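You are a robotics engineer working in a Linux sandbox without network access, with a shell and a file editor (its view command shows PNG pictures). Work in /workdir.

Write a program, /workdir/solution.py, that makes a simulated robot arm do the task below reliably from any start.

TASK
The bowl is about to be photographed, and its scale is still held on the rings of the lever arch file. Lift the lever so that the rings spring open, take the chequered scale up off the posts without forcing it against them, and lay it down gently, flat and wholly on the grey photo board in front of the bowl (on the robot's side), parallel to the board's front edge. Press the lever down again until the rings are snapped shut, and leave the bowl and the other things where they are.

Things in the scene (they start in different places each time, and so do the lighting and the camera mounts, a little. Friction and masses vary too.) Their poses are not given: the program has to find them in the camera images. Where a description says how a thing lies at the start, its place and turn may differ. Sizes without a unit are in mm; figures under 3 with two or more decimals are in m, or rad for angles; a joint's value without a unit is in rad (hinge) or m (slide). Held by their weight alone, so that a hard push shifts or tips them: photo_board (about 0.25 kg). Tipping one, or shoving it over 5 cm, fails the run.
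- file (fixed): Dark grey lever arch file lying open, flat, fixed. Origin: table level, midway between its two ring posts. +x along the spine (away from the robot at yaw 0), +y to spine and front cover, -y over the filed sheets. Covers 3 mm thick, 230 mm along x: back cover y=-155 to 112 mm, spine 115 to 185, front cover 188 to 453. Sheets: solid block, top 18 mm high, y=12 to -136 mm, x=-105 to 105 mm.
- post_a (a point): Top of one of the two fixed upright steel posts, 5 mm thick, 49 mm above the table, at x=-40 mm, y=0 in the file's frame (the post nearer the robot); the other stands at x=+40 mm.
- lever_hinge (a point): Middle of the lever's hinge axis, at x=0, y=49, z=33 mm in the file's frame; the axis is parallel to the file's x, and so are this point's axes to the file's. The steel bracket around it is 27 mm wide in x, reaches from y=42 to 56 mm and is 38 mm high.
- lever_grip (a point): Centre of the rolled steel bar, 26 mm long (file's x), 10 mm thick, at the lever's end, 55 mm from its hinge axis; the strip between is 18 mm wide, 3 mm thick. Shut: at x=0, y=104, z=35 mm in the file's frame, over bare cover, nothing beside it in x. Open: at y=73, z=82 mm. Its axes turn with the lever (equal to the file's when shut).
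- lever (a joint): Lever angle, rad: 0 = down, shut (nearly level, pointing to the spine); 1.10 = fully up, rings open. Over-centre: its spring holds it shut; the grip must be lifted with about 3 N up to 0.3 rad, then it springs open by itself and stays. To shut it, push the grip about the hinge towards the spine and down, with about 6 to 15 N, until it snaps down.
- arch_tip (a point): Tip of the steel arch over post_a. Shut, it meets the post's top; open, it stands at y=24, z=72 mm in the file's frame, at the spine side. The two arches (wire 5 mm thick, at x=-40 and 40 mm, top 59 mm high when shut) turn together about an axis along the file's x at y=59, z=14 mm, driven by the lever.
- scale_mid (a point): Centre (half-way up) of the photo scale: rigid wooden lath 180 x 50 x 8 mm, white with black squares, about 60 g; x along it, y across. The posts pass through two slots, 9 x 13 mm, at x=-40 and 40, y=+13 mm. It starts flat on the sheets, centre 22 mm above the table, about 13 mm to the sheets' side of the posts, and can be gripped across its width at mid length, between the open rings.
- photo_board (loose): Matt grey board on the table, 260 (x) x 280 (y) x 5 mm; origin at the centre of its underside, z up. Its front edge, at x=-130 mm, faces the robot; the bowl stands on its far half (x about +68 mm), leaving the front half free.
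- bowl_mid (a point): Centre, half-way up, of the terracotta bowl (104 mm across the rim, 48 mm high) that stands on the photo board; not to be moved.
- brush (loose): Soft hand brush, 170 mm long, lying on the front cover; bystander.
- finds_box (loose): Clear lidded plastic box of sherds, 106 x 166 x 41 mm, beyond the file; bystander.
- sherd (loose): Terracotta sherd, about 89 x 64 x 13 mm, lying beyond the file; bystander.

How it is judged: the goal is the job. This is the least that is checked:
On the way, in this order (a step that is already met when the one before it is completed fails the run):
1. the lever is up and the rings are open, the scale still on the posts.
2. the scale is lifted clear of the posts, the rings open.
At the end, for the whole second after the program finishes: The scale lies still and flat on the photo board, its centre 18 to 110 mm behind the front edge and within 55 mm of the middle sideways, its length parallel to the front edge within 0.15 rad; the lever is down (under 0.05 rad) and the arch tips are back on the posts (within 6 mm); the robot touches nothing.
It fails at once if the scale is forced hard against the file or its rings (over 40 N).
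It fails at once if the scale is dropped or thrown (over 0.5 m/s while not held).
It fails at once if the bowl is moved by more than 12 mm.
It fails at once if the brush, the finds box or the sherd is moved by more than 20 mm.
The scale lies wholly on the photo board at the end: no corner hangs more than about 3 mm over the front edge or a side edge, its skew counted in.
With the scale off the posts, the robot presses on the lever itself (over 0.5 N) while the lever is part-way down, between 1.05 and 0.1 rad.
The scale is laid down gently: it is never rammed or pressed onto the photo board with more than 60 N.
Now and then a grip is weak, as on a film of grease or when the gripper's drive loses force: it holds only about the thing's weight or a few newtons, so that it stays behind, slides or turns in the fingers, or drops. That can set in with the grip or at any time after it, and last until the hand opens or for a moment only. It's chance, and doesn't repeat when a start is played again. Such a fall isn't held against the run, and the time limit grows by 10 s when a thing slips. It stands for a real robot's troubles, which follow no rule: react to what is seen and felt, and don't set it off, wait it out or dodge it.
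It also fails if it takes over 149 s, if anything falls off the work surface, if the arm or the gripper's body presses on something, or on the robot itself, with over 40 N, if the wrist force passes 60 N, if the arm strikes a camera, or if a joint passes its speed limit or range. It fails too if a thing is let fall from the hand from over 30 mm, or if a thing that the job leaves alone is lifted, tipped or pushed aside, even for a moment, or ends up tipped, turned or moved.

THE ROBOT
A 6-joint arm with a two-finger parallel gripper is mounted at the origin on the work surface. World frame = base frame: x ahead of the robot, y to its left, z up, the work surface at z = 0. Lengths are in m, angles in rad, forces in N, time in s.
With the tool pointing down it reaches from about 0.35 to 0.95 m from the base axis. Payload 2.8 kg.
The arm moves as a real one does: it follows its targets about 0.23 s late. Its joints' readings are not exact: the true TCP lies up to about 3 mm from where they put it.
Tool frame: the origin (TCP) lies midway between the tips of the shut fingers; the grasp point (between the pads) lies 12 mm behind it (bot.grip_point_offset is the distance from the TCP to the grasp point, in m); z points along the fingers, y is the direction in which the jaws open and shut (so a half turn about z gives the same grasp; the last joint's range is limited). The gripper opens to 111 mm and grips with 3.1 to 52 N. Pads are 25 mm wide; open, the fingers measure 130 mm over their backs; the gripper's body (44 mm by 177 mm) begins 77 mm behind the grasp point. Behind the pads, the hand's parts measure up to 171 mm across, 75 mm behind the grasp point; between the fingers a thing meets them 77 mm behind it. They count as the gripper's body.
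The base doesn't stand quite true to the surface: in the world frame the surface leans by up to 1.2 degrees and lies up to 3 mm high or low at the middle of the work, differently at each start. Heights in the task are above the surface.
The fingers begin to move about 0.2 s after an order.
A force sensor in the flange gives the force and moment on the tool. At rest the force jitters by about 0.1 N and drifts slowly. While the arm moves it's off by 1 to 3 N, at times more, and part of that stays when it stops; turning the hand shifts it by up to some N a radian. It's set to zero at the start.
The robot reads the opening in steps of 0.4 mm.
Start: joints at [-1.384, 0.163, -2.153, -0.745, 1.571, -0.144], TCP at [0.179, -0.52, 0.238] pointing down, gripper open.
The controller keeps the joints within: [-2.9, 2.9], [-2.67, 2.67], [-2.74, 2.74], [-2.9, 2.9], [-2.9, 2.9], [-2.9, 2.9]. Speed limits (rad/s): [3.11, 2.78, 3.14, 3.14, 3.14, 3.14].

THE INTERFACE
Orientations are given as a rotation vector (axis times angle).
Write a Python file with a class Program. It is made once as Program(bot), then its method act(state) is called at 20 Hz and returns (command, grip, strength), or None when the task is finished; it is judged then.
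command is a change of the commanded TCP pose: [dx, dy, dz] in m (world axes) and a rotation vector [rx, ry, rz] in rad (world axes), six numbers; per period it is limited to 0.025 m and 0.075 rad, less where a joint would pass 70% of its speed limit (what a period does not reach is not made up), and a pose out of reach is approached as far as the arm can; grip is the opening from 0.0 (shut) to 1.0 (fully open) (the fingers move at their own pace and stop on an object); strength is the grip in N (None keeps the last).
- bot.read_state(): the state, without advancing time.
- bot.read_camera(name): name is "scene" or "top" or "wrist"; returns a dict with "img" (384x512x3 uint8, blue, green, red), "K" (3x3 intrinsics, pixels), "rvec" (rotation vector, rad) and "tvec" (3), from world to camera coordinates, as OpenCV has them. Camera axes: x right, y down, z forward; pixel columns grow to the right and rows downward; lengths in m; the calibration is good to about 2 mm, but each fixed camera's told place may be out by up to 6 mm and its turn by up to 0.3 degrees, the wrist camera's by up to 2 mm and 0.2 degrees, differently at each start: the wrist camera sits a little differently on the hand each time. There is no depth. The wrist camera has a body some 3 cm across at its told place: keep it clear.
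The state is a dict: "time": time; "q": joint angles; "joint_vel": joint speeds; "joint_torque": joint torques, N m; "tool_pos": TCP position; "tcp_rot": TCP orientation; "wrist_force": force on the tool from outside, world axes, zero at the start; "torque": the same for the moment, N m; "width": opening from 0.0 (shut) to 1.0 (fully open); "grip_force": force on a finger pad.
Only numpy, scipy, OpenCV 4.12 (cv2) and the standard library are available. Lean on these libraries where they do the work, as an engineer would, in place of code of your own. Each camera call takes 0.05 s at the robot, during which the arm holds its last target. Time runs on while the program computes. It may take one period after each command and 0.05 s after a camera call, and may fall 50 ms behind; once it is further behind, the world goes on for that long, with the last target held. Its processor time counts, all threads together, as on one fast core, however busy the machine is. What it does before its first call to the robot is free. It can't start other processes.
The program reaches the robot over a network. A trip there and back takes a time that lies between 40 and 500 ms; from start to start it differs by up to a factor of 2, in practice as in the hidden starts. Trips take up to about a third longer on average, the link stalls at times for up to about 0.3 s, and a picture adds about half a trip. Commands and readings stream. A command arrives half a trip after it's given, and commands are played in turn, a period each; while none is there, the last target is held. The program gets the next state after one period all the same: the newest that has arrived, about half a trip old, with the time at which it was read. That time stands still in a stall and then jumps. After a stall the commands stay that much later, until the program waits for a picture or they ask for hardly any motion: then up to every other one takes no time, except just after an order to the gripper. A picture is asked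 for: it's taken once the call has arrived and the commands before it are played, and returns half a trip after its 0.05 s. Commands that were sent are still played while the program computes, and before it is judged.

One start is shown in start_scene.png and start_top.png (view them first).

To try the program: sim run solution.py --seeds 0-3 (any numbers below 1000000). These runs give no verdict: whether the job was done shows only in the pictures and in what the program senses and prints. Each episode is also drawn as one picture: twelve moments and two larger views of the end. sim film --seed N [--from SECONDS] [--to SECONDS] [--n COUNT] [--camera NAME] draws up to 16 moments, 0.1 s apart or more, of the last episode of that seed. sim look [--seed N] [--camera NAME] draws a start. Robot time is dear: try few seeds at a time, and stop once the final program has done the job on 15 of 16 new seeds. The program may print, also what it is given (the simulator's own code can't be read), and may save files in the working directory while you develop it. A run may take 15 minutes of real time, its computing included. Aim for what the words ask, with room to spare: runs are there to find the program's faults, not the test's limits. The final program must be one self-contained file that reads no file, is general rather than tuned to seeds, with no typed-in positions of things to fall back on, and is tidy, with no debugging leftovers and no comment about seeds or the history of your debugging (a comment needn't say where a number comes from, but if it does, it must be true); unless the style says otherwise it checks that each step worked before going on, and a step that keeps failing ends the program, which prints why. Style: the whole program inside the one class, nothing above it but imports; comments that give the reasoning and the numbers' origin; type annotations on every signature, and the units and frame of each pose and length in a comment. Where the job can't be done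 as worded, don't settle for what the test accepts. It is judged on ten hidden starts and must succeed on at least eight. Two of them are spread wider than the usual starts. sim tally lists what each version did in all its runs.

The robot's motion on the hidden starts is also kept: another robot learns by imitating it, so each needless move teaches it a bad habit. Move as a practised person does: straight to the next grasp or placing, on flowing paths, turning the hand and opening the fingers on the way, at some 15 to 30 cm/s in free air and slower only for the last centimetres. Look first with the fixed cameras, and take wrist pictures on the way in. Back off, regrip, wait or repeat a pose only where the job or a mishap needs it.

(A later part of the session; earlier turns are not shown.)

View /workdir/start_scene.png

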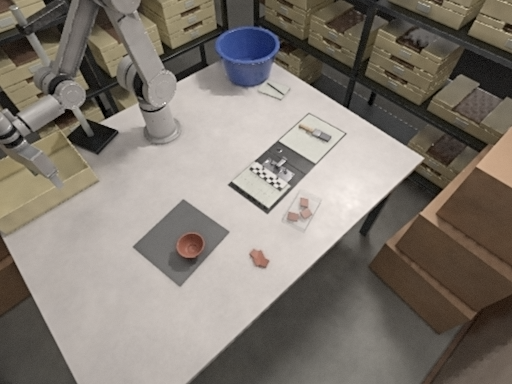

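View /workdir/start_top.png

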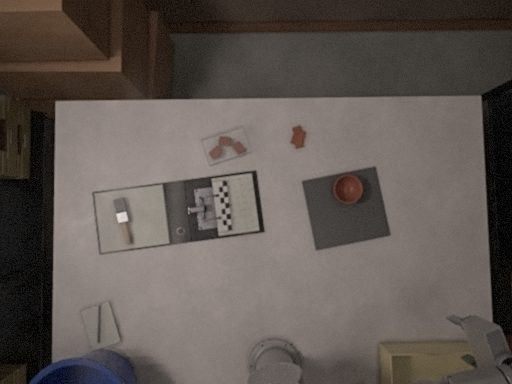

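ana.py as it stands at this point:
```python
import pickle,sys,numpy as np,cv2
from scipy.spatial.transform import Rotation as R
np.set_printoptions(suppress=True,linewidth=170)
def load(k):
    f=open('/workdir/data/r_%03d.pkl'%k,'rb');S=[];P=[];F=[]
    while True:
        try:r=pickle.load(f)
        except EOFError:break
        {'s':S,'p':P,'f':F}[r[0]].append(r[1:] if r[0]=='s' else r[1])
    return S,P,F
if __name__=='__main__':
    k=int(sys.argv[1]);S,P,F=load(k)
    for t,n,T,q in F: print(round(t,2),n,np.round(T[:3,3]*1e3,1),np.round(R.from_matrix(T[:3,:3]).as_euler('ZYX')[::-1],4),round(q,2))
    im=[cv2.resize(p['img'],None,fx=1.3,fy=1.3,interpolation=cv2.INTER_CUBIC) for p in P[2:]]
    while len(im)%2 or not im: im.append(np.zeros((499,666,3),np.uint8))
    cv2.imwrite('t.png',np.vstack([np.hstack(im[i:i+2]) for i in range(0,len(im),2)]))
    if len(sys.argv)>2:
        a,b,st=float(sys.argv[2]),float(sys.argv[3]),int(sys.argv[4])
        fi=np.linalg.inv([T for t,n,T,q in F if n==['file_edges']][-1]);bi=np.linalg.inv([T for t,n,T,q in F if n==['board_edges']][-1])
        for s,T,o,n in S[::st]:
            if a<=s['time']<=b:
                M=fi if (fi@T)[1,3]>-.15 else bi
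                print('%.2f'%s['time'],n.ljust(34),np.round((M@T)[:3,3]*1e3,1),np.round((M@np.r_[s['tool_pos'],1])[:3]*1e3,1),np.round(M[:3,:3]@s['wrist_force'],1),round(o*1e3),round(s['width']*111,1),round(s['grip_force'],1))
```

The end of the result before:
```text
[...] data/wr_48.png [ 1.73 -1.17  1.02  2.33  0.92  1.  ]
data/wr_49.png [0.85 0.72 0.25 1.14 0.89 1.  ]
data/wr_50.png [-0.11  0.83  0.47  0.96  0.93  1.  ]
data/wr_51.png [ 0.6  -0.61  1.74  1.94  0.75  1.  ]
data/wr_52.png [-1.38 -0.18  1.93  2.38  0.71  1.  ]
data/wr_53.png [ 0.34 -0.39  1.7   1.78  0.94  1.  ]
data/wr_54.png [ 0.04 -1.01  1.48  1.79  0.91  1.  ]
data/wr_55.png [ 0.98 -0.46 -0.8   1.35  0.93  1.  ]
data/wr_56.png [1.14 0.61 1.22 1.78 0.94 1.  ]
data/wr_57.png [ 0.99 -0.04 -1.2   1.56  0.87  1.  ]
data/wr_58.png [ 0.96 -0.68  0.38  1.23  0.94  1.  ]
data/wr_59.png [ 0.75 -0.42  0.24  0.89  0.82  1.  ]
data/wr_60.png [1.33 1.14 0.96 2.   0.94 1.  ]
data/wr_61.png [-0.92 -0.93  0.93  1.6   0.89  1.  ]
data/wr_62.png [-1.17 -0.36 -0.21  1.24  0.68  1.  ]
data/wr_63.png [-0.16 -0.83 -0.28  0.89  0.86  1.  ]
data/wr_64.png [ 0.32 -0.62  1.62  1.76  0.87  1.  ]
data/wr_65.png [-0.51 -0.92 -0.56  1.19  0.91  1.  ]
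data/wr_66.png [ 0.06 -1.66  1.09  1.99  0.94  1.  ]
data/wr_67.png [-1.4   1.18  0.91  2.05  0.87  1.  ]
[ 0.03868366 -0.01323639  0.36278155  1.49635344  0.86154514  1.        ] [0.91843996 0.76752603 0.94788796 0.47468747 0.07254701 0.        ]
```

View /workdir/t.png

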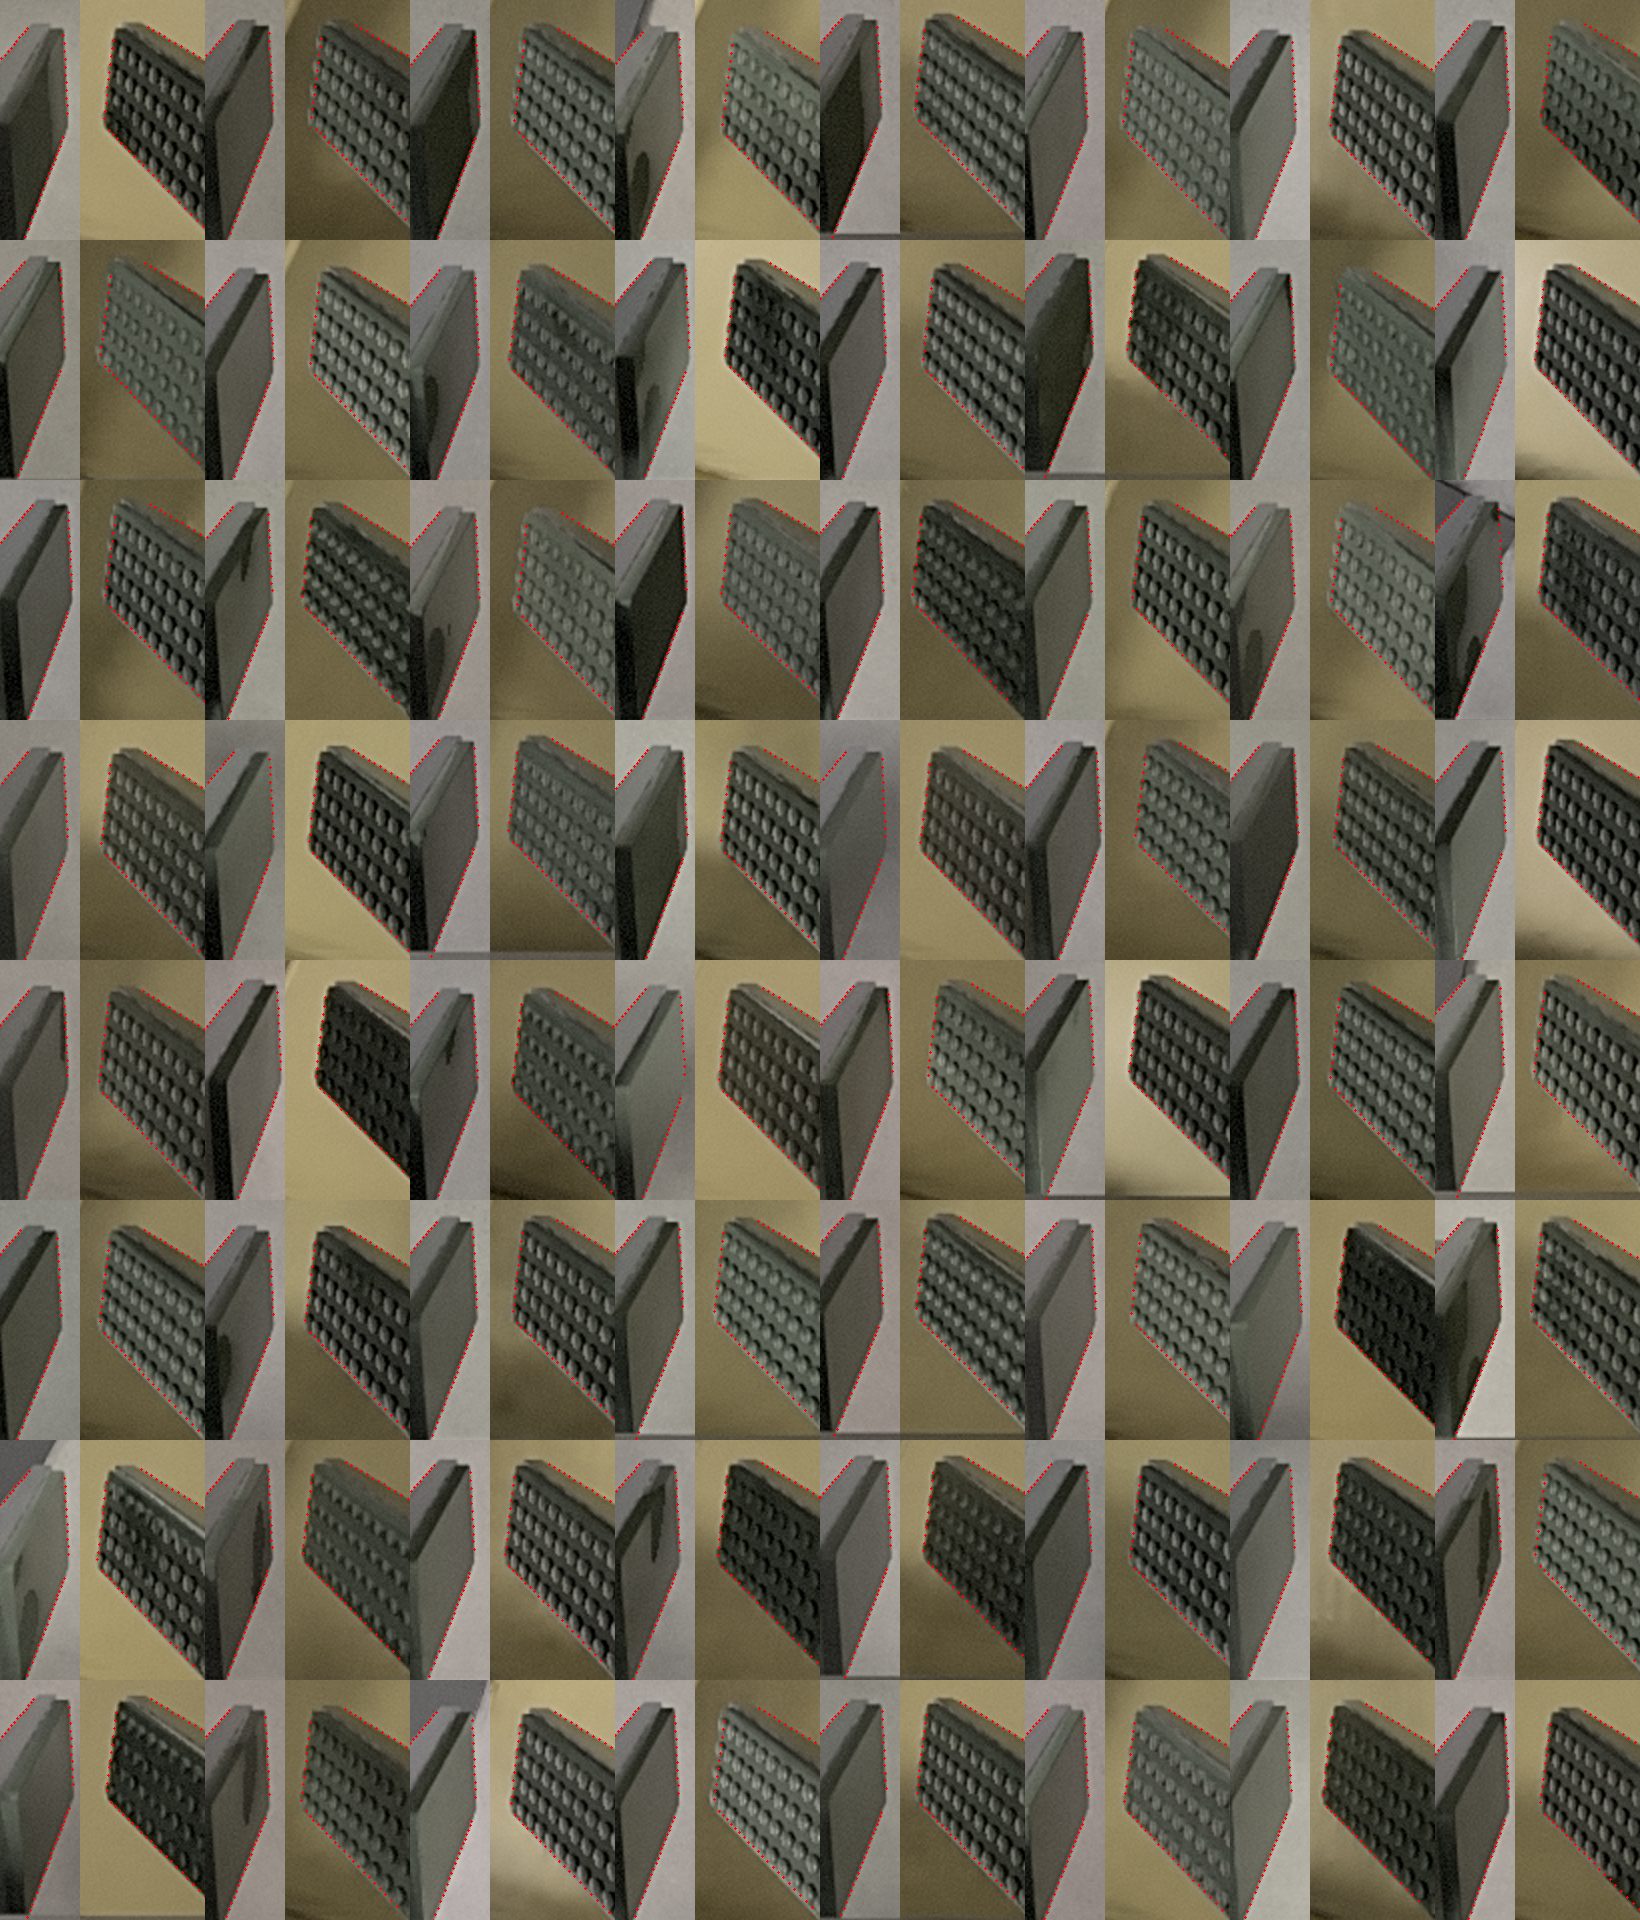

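```bash
cd /workdir; python3 mkdev.py; sim run dev.py --seeds 115;  sim run dev.py --seeds 107; sim tally | tail -1; python3 - <<'E'
from ana import *
for k in (11,12):
    S,P,F=load(k);fi=np.linalg.inv([T for t,n,T,q in F if n==['file_edges']][-1]);bi=np.linalg.inv(P[-1]['board'])
    print([np.round((fi@T)[:3,3]*1e3,1) for t,n,T,q in F if n==['scale_edges']][:2])
    ig=[i for i,s in enumerate(S) if 'pick_scale/grasp' in s[3]][-1];ir=[i for i,s in enumerate(S) if 'lay_scale/release' in s[3]][0]
    for rng,M in((range(ig-6,ig+4,2),fi),(range(ir-4,ir+18),bi)):
        for i in rng:
            s,T,o,n=S[i];print('%.2f'%s['time'],n.ljust(34),np.round((M@T)[:3,3]*1e3,1),np.round((M@np.r_[s['tool_pos'],1])[:3]*1e3,1),np.round(M[:3,:3]@s['wrist_force'],1),round(o*1e3),round(s['width']*111,1),round(s['grip_force'],1))
E
```

```text
seed 115: ran (25.44 s)
  peaks (forces smoothed over 0.04 s; joint_speed as a share of its limit): {'wrist_N': 21.93, 'joint_speed': 0.42}
  printed:
    /workdir/data/r_011.pkl
    Done: the scale is on the board and the rings are shut.
seed 115 drawn, picture: /workdir/pics/film_34_115.png
1 run
seed 107: ran (24.53 s)
  peaks (forces smoothed over 0.04 s; joint_speed as a share of its limit): {'wrist_N': 15.88, 'joint_speed': 0.41}
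  printed:
    /workdir/data/r_012.pkl
    Done: the scale is on the board and the rings are shut.
seed 107 drawn, picture: /workdir/pics/film_35_107.png
1 run
The program as it stands hasn't run.
[array([ -1.8, -14.6,  21.6]), array([ -1.9, -14.6,  21. ])]
12.61 move_scale/pick_scale/grasp        [ -1.9 -14.6  19. ] [ -3.4 -15.   22.8] [ 2.1 -2.8  1.2] 0 67.9 0.0
12.71 move_scale/pick_scale/grasp        [ -1.9 -14.6  19. ] [ -2.6 -15.   21.3] [ 1.9 -2.6 -0.1] 0 67.9 0.0
12.81 move_scale/pick_scale/grasp        [ -1.9 -14.6  19. ] [ -2.2 -15.   20.7] [ 2.1 -3.  -0.2] 0 65.9 0.0
12.91 move_scale/pick_scale/grasp        [ -1.9 -14.6  19. ] [ -1.9 -15.   20.5] [ 2.7 -3.3  0.1] 0 55.5 0.0
13.01 move_scale/lay_scale/glide         [ -1.9 -14.5  19.3] [ -1.7 -15.   20.4] [ 1.4 -3.2  3.7] 0 49.9 10.0
17.51 move_scale/lay_scale               [-65.    0.    6.6] [-65.    0.    9.8] [ 0.9  0.9 -0.4] 0 49.9 10.0
17.56 move_scale/lay_scale               [-65.    0.    6.6] [-65.  -0.   9.] [ 0.9  0.6 -0.3] 0 49.9 10.0
17.61 move_scale/lay_scale               [-65.    0.    6.6] [-65.   -0.1   8.4] [ 0.6  0.7 -0.5] 0 49.9 6.0
17.66 move_scale/lay_scale               [-65.    0.    6.6] [-65.   -0.2   7.9] [ 0.2  0.9 -0.5] 0 49.9 6.0
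17.71 move_scale/lay_scale/release/pause [-65.    0.    6.6] [-65.   -0.3   7.8] [0.2 1.2 3.1] 57 49.9 6.0
17.76 move_scale/lay_scale/release/pause [-65.    0.    6.6] [-64.9  -0.5   7.8] [0.5 1.1 1.6] 57 49.9 6.0
17.81 shut_rings/glide                   [-65.   -0.    7.3] [-64.8  -0.6   7.8] [1.  1.4 1.6] 57 49.9 6.0
17.86 shut_rings/glide                   [-65.   -0.    9.3] [-64.8  -0.7   7.8] [0.5 1.1 2.1] 57 49.9 6.0
17.91 shut_rings/glide                   [-65.1  -0.   13.2] [-64.8  -0.7   7.8] [0.8 1.1 2.9] 57 49.9 6.0
17.96 shut_rings/glide                   [-65.2  -0.1  19.3] [-64.8  -0.7   7.7] [0.6 1.4 3.4] 57 49.9 6.0
18.01 shut_rings/glide                   [-65.3  -0.1  27.3] [-64.8  -0.8   7.7] [0.6 1.4 4.2] 57 49.9 6.0
18.06 shut_rings/glide                   [-65.4  -0.1  36.6] [-64.8  -0.8   7.7] [0.6 1.4 4.2] 57 49.9 6.0
18.11 shut_rings/glide                   [-65.2   0.8  45.9] [-64.8  -0.8   7.7] [0.4 1.1 4.8] 57 49.9 6.0
18.16 shut_rings/glide                   [-64.6   3.4  54.1] [-64.8  -0.8   7.6] [0.3 1.2 5.2] 57 49.9 6.0
18.21 shut_rings/glide                   [-63.1   8.7  60.5] [-64.8  -0.8   7.6] [0.7 1.3 4.5] 57 49.9 6.0
18.26 shut_rings/glide                   [-60.8  16.8  64.9] [-64.8  -0.8   7.6] [ 0.8  0.7 -0.2] 0 51.9 0.0
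18.31 shut_rings/glide                   [-57.6  27.5  67.6] [-64.8  -0.7   7.6] [ 0.7  0.9 -0.1] 0 55.1 0.0
18.36 shut_rings/glide                   [-54.   40.   69.1] [-64.8  -0.8   7.7] [ 0.9  0.2 -0.1] 0 56.3 0.0
18.41 shut_rings/glide                   [-50.   53.4  69.9] [-65.   -0.5   8.5] [ 0.9  1.7 -0.6] 0 56.7 0.0
18.46 shut_rings/glide                   [-46.1  66.8  70.8] [-65.1  -0.3  11. ] [ 0.7  1.7 -1.8] 0 57.1 0.0
18.51 shut_rings/glide                   [-42.1  80.2  71.6] [-64.7  -1.3  16.6] [ 0.9  0.9 -0.4] 0 57.1 0.0
18.56 shut_rings/glide                   [-38.2  93.6  72.5] [-64.1  -2.6  24.3] [0.1 0.4 0.2] 0 57.1 0.0
[array([  0.1, -14.6,  21.4]), array([  0.2, -14.9,  22.1])]
12.77 move_scale/pick_scale/grasp        [  0.2 -14.9  20.1] [  0.1 -15.3  23.1] [2.7 4.1 0.1] 0 67.9 0.0
12.87 move_scale/pick_scale/grasp        [  0.2 -14.9  20.1] [  0.3 -15.3  22.1] [2.8 4.  0.1] 0 67.9 0.0
12.97 move_scale/pick_scale/grasp        [  0.2 -14.9  20.1] [  0.4 -15.3  21.6] [2.8 4.3 0.1] 0 62.3 0.0
13.07 move_scale/pick_scale/grasp        [  0.2 -14.9  20.1] [  0.5 -15.3  21.4] [2.2 5.4 0.7] 0 50.7 0.6
13.17 move_scale/lay_scale/glide         [  0.2 -14.8  20.5] [  0.6 -15.3  21.4] [1.4 4.6 2.8] 0 49.9 10.0
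17.17 move_scale/lay_scale               [-65.    0.    6.5] [-64.9   0.6  12.3] [ 1.   0.6 -0.2] 0 49.9 10.0
17.22 move_scale/lay_scale               [-65.    0.    6.5] [-64.9   0.2  11.3] [-0.3  0.8 -0.5] 0 49.9 10.0
17.27 move_scale/lay_scale               [-65.    0.    6.5] [-64.9   0.   10.3] [ 0.5  0.8 -0.9] 0 49.9 10.0
17.32 move_scale/lay_scale               [-65.    0.    6.5] [-64.9  -0.1   9.4] [-0.3  0.8  1.7] 0 49.9 10.0
17.37 move_scale/lay_scale/release/pause [-65.    0.    6.5] [-64.5  -0.6   9.3] [0.2 1.7 7.7] 57 49.9 6.0
17.42 move_scale/lay_scale/release/pause [-65.    0.    6.5] [-64.2  -1.    9.2] [-0.3  2.1 12.2] 57 49.9 6.0
17.47 shut_rings/glide                   [-65.   -0.    7.2] [-64.   -1.3   9.2] [-0.4  1.7 12.6] 57 49.9 6.0
17.52 shut_rings/glide                   [-65.   -0.    9.2] [-63.9  -1.4   9.1] [-0.4  1.9 11.4] 57 49.9 6.0
17.57 shut_rings/glide                   [-65.   -0.   13.1] [-63.8  -1.4   9.1] [-0.3  1.9 12.4] 57 49.9 6.0
17.62 shut_rings/glide                   [-65.   -0.1  19.2] [-63.8  -1.5   9.1] [-0.3  2.  12.2] 57 49.9 6.0
17.67 shut_rings/glide                   [-65.1  -0.1  27.2] [-63.8  -1.5   9.1] [-0.3  1.6 11.7] 57 49.9 6.0
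17.72 shut_rings/glide                   [-65.1  -0.2  36.5] [-63.8  -1.5   9.1] [-0.5  2.2 12.5] 57 49.9 6.0
17.77 shut_rings/glide                   [-64.6   0.6  45.8] [-63.8  -1.5   9.1] [-0.4  1.6 12.3] 57 49.9 6.0
17.82 shut_rings/glide                   [-63.1   3.   54.1] [-63.8  -1.5   9. ] [-0.7  1.8 12.2] 57 49.9 6.0
17.87 shut_rings/glide                   [-60.3   7.6  60.6] [-63.8  -1.6   9. ] [-0.7  2.4 12.9] 57 49.9 6.0
17.92 shut_rings/glide                   [-55.8  14.8  65.2] [-63.9  -1.4   8.9] [ 0.2  1.4 -0.4] 0 51.5 0.0
17.97 shut_rings/glide                   [-50.   24.3  68.2] [-63.8  -1.4   8.9] [ 0.9  0.3 -0.4] 0 54.7 0.0
18.02 shut_rings/glide                   [-43.2  35.3  70. ] [-63.8  -1.4   8.9] [0.7 0.2 0.5] 0 56.3 0.0
18.07 shut_rings/glide                   [-35.8  47.2  71.2] [-64.3  -1.    8.9] [ 1.6  0.1 -0.5] 0 56.7 0.0
18.12 shut_rings/glide                   [-28.5  59.   72.4] [-64.8  -0.4  10.4] [ 0.7  0.7 -2.5] 0 57.1 0.0
18.17 shut_rings/glide                   [-21.1  70.9  73.5] [-64.5  -0.8  15.1] [ 1.4  0.9 -1.9] 0 57.1 0.0
18.22 shut_rings/glide                   [-13.8  82.8  74.7] [-63.7  -1.7  22.6] [ 0.5  0.4 -1.5] 0 57.1 0.0
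```

```bash
cd /workdir; rm -f dev.py; sim run solution.py --seeds 200-207 | grep -v drawn; sim tally | tail -2
```

```text
seed 200: ran (26.26 s)
  peaks (forces smoothed over 0.04 s; joint_speed as a share of its limit): {'wrist_N': 15.81, 'joint_speed': 0.41}
  printed:
    Done: the scale is on the board and the rings are shut.
seed 201: ran (24.91 s)
  peaks (forces smoothed over 0.04 s; joint_speed as a share of its limit): {'wrist_N': 15.78, 'joint_speed': 0.42}
  printed:
    Done: the scale is on the board and the rings are shut.
seed 202: ran (26.79 s)
  peaks (forces smoothed over 0.04 s; joint_speed as a share of its limit): {'wrist_N': 16.65, 'joint_speed': 0.42}
  printed:
    Done: the scale is on the board and the rings are shut.
seed 203: ran (26.71 s)
  peaks (forces smoothed over 0.04 s; joint_speed as a share of its limit): {'wrist_N': 14.15, 'joint_speed': 0.42}
  printed:
    Done: the scale is on the board and the rings are shut.
seed 204: ran (25.79 s)
  peaks (forces smoothed over 0.04 s; joint_speed as a share of its limit): {'wrist_N': 21.09, 'joint_speed': 0.42}
  printed:
    Done: the scale is on the board and the rings are shut.
seed 205: ran (26.89 s)
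  peaks (forces smoothed over 0.04 s; joint_speed as a share of its limit): {'wrist_N': 22.35, 'joint_speed': 0.41}
  printed:
    Done: the scale is on the board and the rings are shut.
seed 206: ran (25.72 s)
  peaks (forces smoothed over 0.04 s; joint_speed as a share of its limit): {'wrist_N': 15.96, 'joint_speed': 0.42}
  printed:
    Done: the scale is on the board and the rings are shut.
seed 207: ran (26.83 s)
  peaks (forces smoothed over 0.04 s; joint_speed as a share of its limit): {'wrist_N': 21.0, 'joint_speed': 0.41}
  printed:
    Done: the scale is on the board and the rings are shut.
8 run
version 13, dev.py: 2 runs, on seeds 107,115; peak wrist force 22 N, highest fall 0 mm, largest shift of a thing to be left alone 0 mm
version 14, solution.py as it stands: 8 runs, on seeds 200-207; peak wrist force 22 N, highest fall 0 mm, largest shift of a thing to be left alone 0 mm
```

```bash
cd /workdir; sim run solution.py --seeds 208-215 | grep -v drawn; sim tally | tail -1; python3 - <<'E'
import cv2,glob,numpy as np
ims=[]
for s in range(200,216):
    i=cv2.imread(glob.glob('/workdir/pics/film_*_%d.png'%s)[0])
    o=np.hstack([cv2.resize(i[675:925,200:490],(278,240)),i[790:1030,680:1130]])
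    cv2.putText(o,str(s),(4,234),0,.7,(0,255,255),2);ims.append(o)
cv2.imwrite('/workdir/t.png',np.vstack([np.hstack(ims[i:i+2]) for i in range(0,16,2)]))
import ast
t=ast.parse(open('/workdir/solution.py').read())
print([type(n).__name__ for n in t.body])
print([f.name for f in ast.walk(t) if isinstance(f,ast.FunctionDef) and (f.returns is None or any(a.annotation is None and a.arg!='self' for a in f.args.args))])
E
```

View /workdir/t.png

```text
seed 208: ran (25.62 s)
  peaks (forces smoothed over 0.04 s; joint_speed as a share of its limit): {'wrist_N': 17.76, 'joint_speed': 0.42}
  printed:
    Done: the scale is on the board and the rings are shut.
seed 209: ran (24.31 s)
  peaks (forces smoothed over 0.04 s; joint_speed as a share of its limit): {'wrist_N': 22.16, 'joint_speed': 0.42}
  printed:
    Done: the scale is on the board and the rings are shut.
seed 210: ran (24.88 s)
  peaks (forces smoothed over 0.04 s; joint_speed as a share of its limit): {'wrist_N': 21.47, 'joint_speed': 0.42}
  printed:
    Done: the scale is on the board and the rings are shut.
seed 211: ran (26.71 s)
  peaks (forces smoothed over 0.04 s; joint_speed as a share of its limit): {'wrist_N': 15.21, 'joint_speed': 0.41}
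  printed:
    Done: the scale is on the board and the rings are shut.
seed 212: ran (26.99 s)
  peaks (forces smoothed over 0.04 s; joint_speed as a share of its limit): {'wrist_N': 20.71, 'joint_speed': 0.42}
  printed:
    Done: the scale is on the board and the rings are shut.
seed 213: ran (27.62 s)
  peaks (forces smoothed over 0.04 s; joint_speed as a share of its limit): {'wrist_N': 22.04, 'joint_speed': 0.42}
  printed:
    Done: the scale is on the board and the rings are shut.
seed 214: ran (26.17 s)
  peaks (forces smoothed over 0.04 s; joint_speed as a share of its limit): {'wrist_N': 18.84, 'joint_speed': 0.42}
  printed:
    Done: the scale is on the board and the rings are shut.
seed 215: ran (25.5 s)
  peaks (forces smoothed over 0.04 s; joint_speed as a share of its limit): {'wrist_N': 16.99, 'joint_speed': 0.41}
  printed:
    Done: the scale is on the board and the rings are shut.
8 run
version 14, solution.py as it stands: 16 runs, on seeds 200-215; peak wrist force 22 N, highest fall 0 mm, largest shift of a thing to be left alone 0 mm
['ImportFrom', 'ImportFrom', 'ImportFrom', 'Import', 'Import', 'ImportFrom', 'ImportFrom', 'ImportFrom', 'ClassDef']
[]
```

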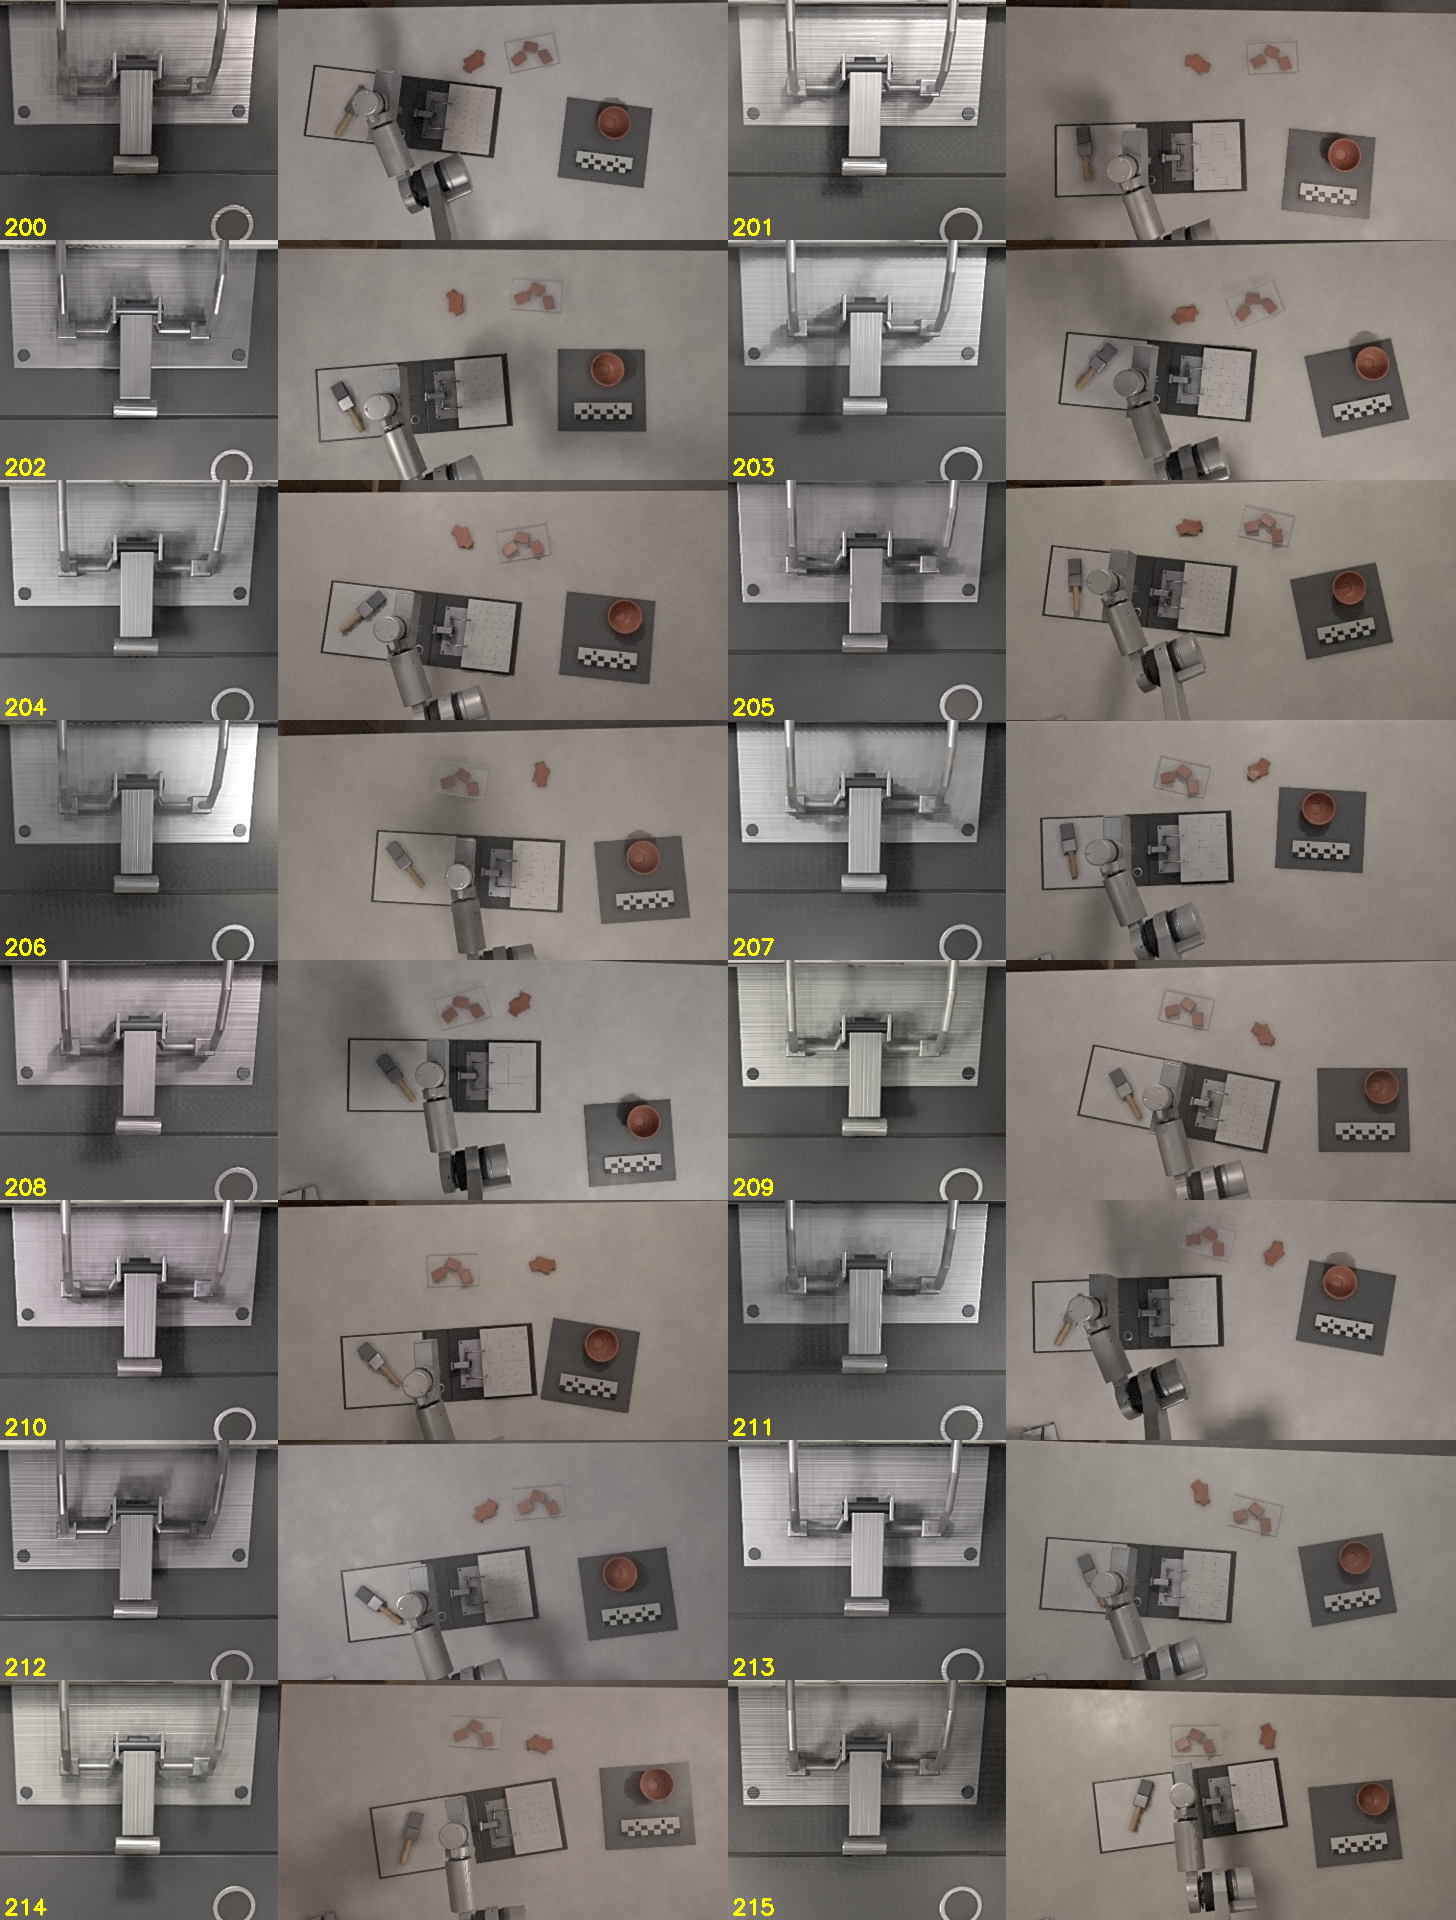

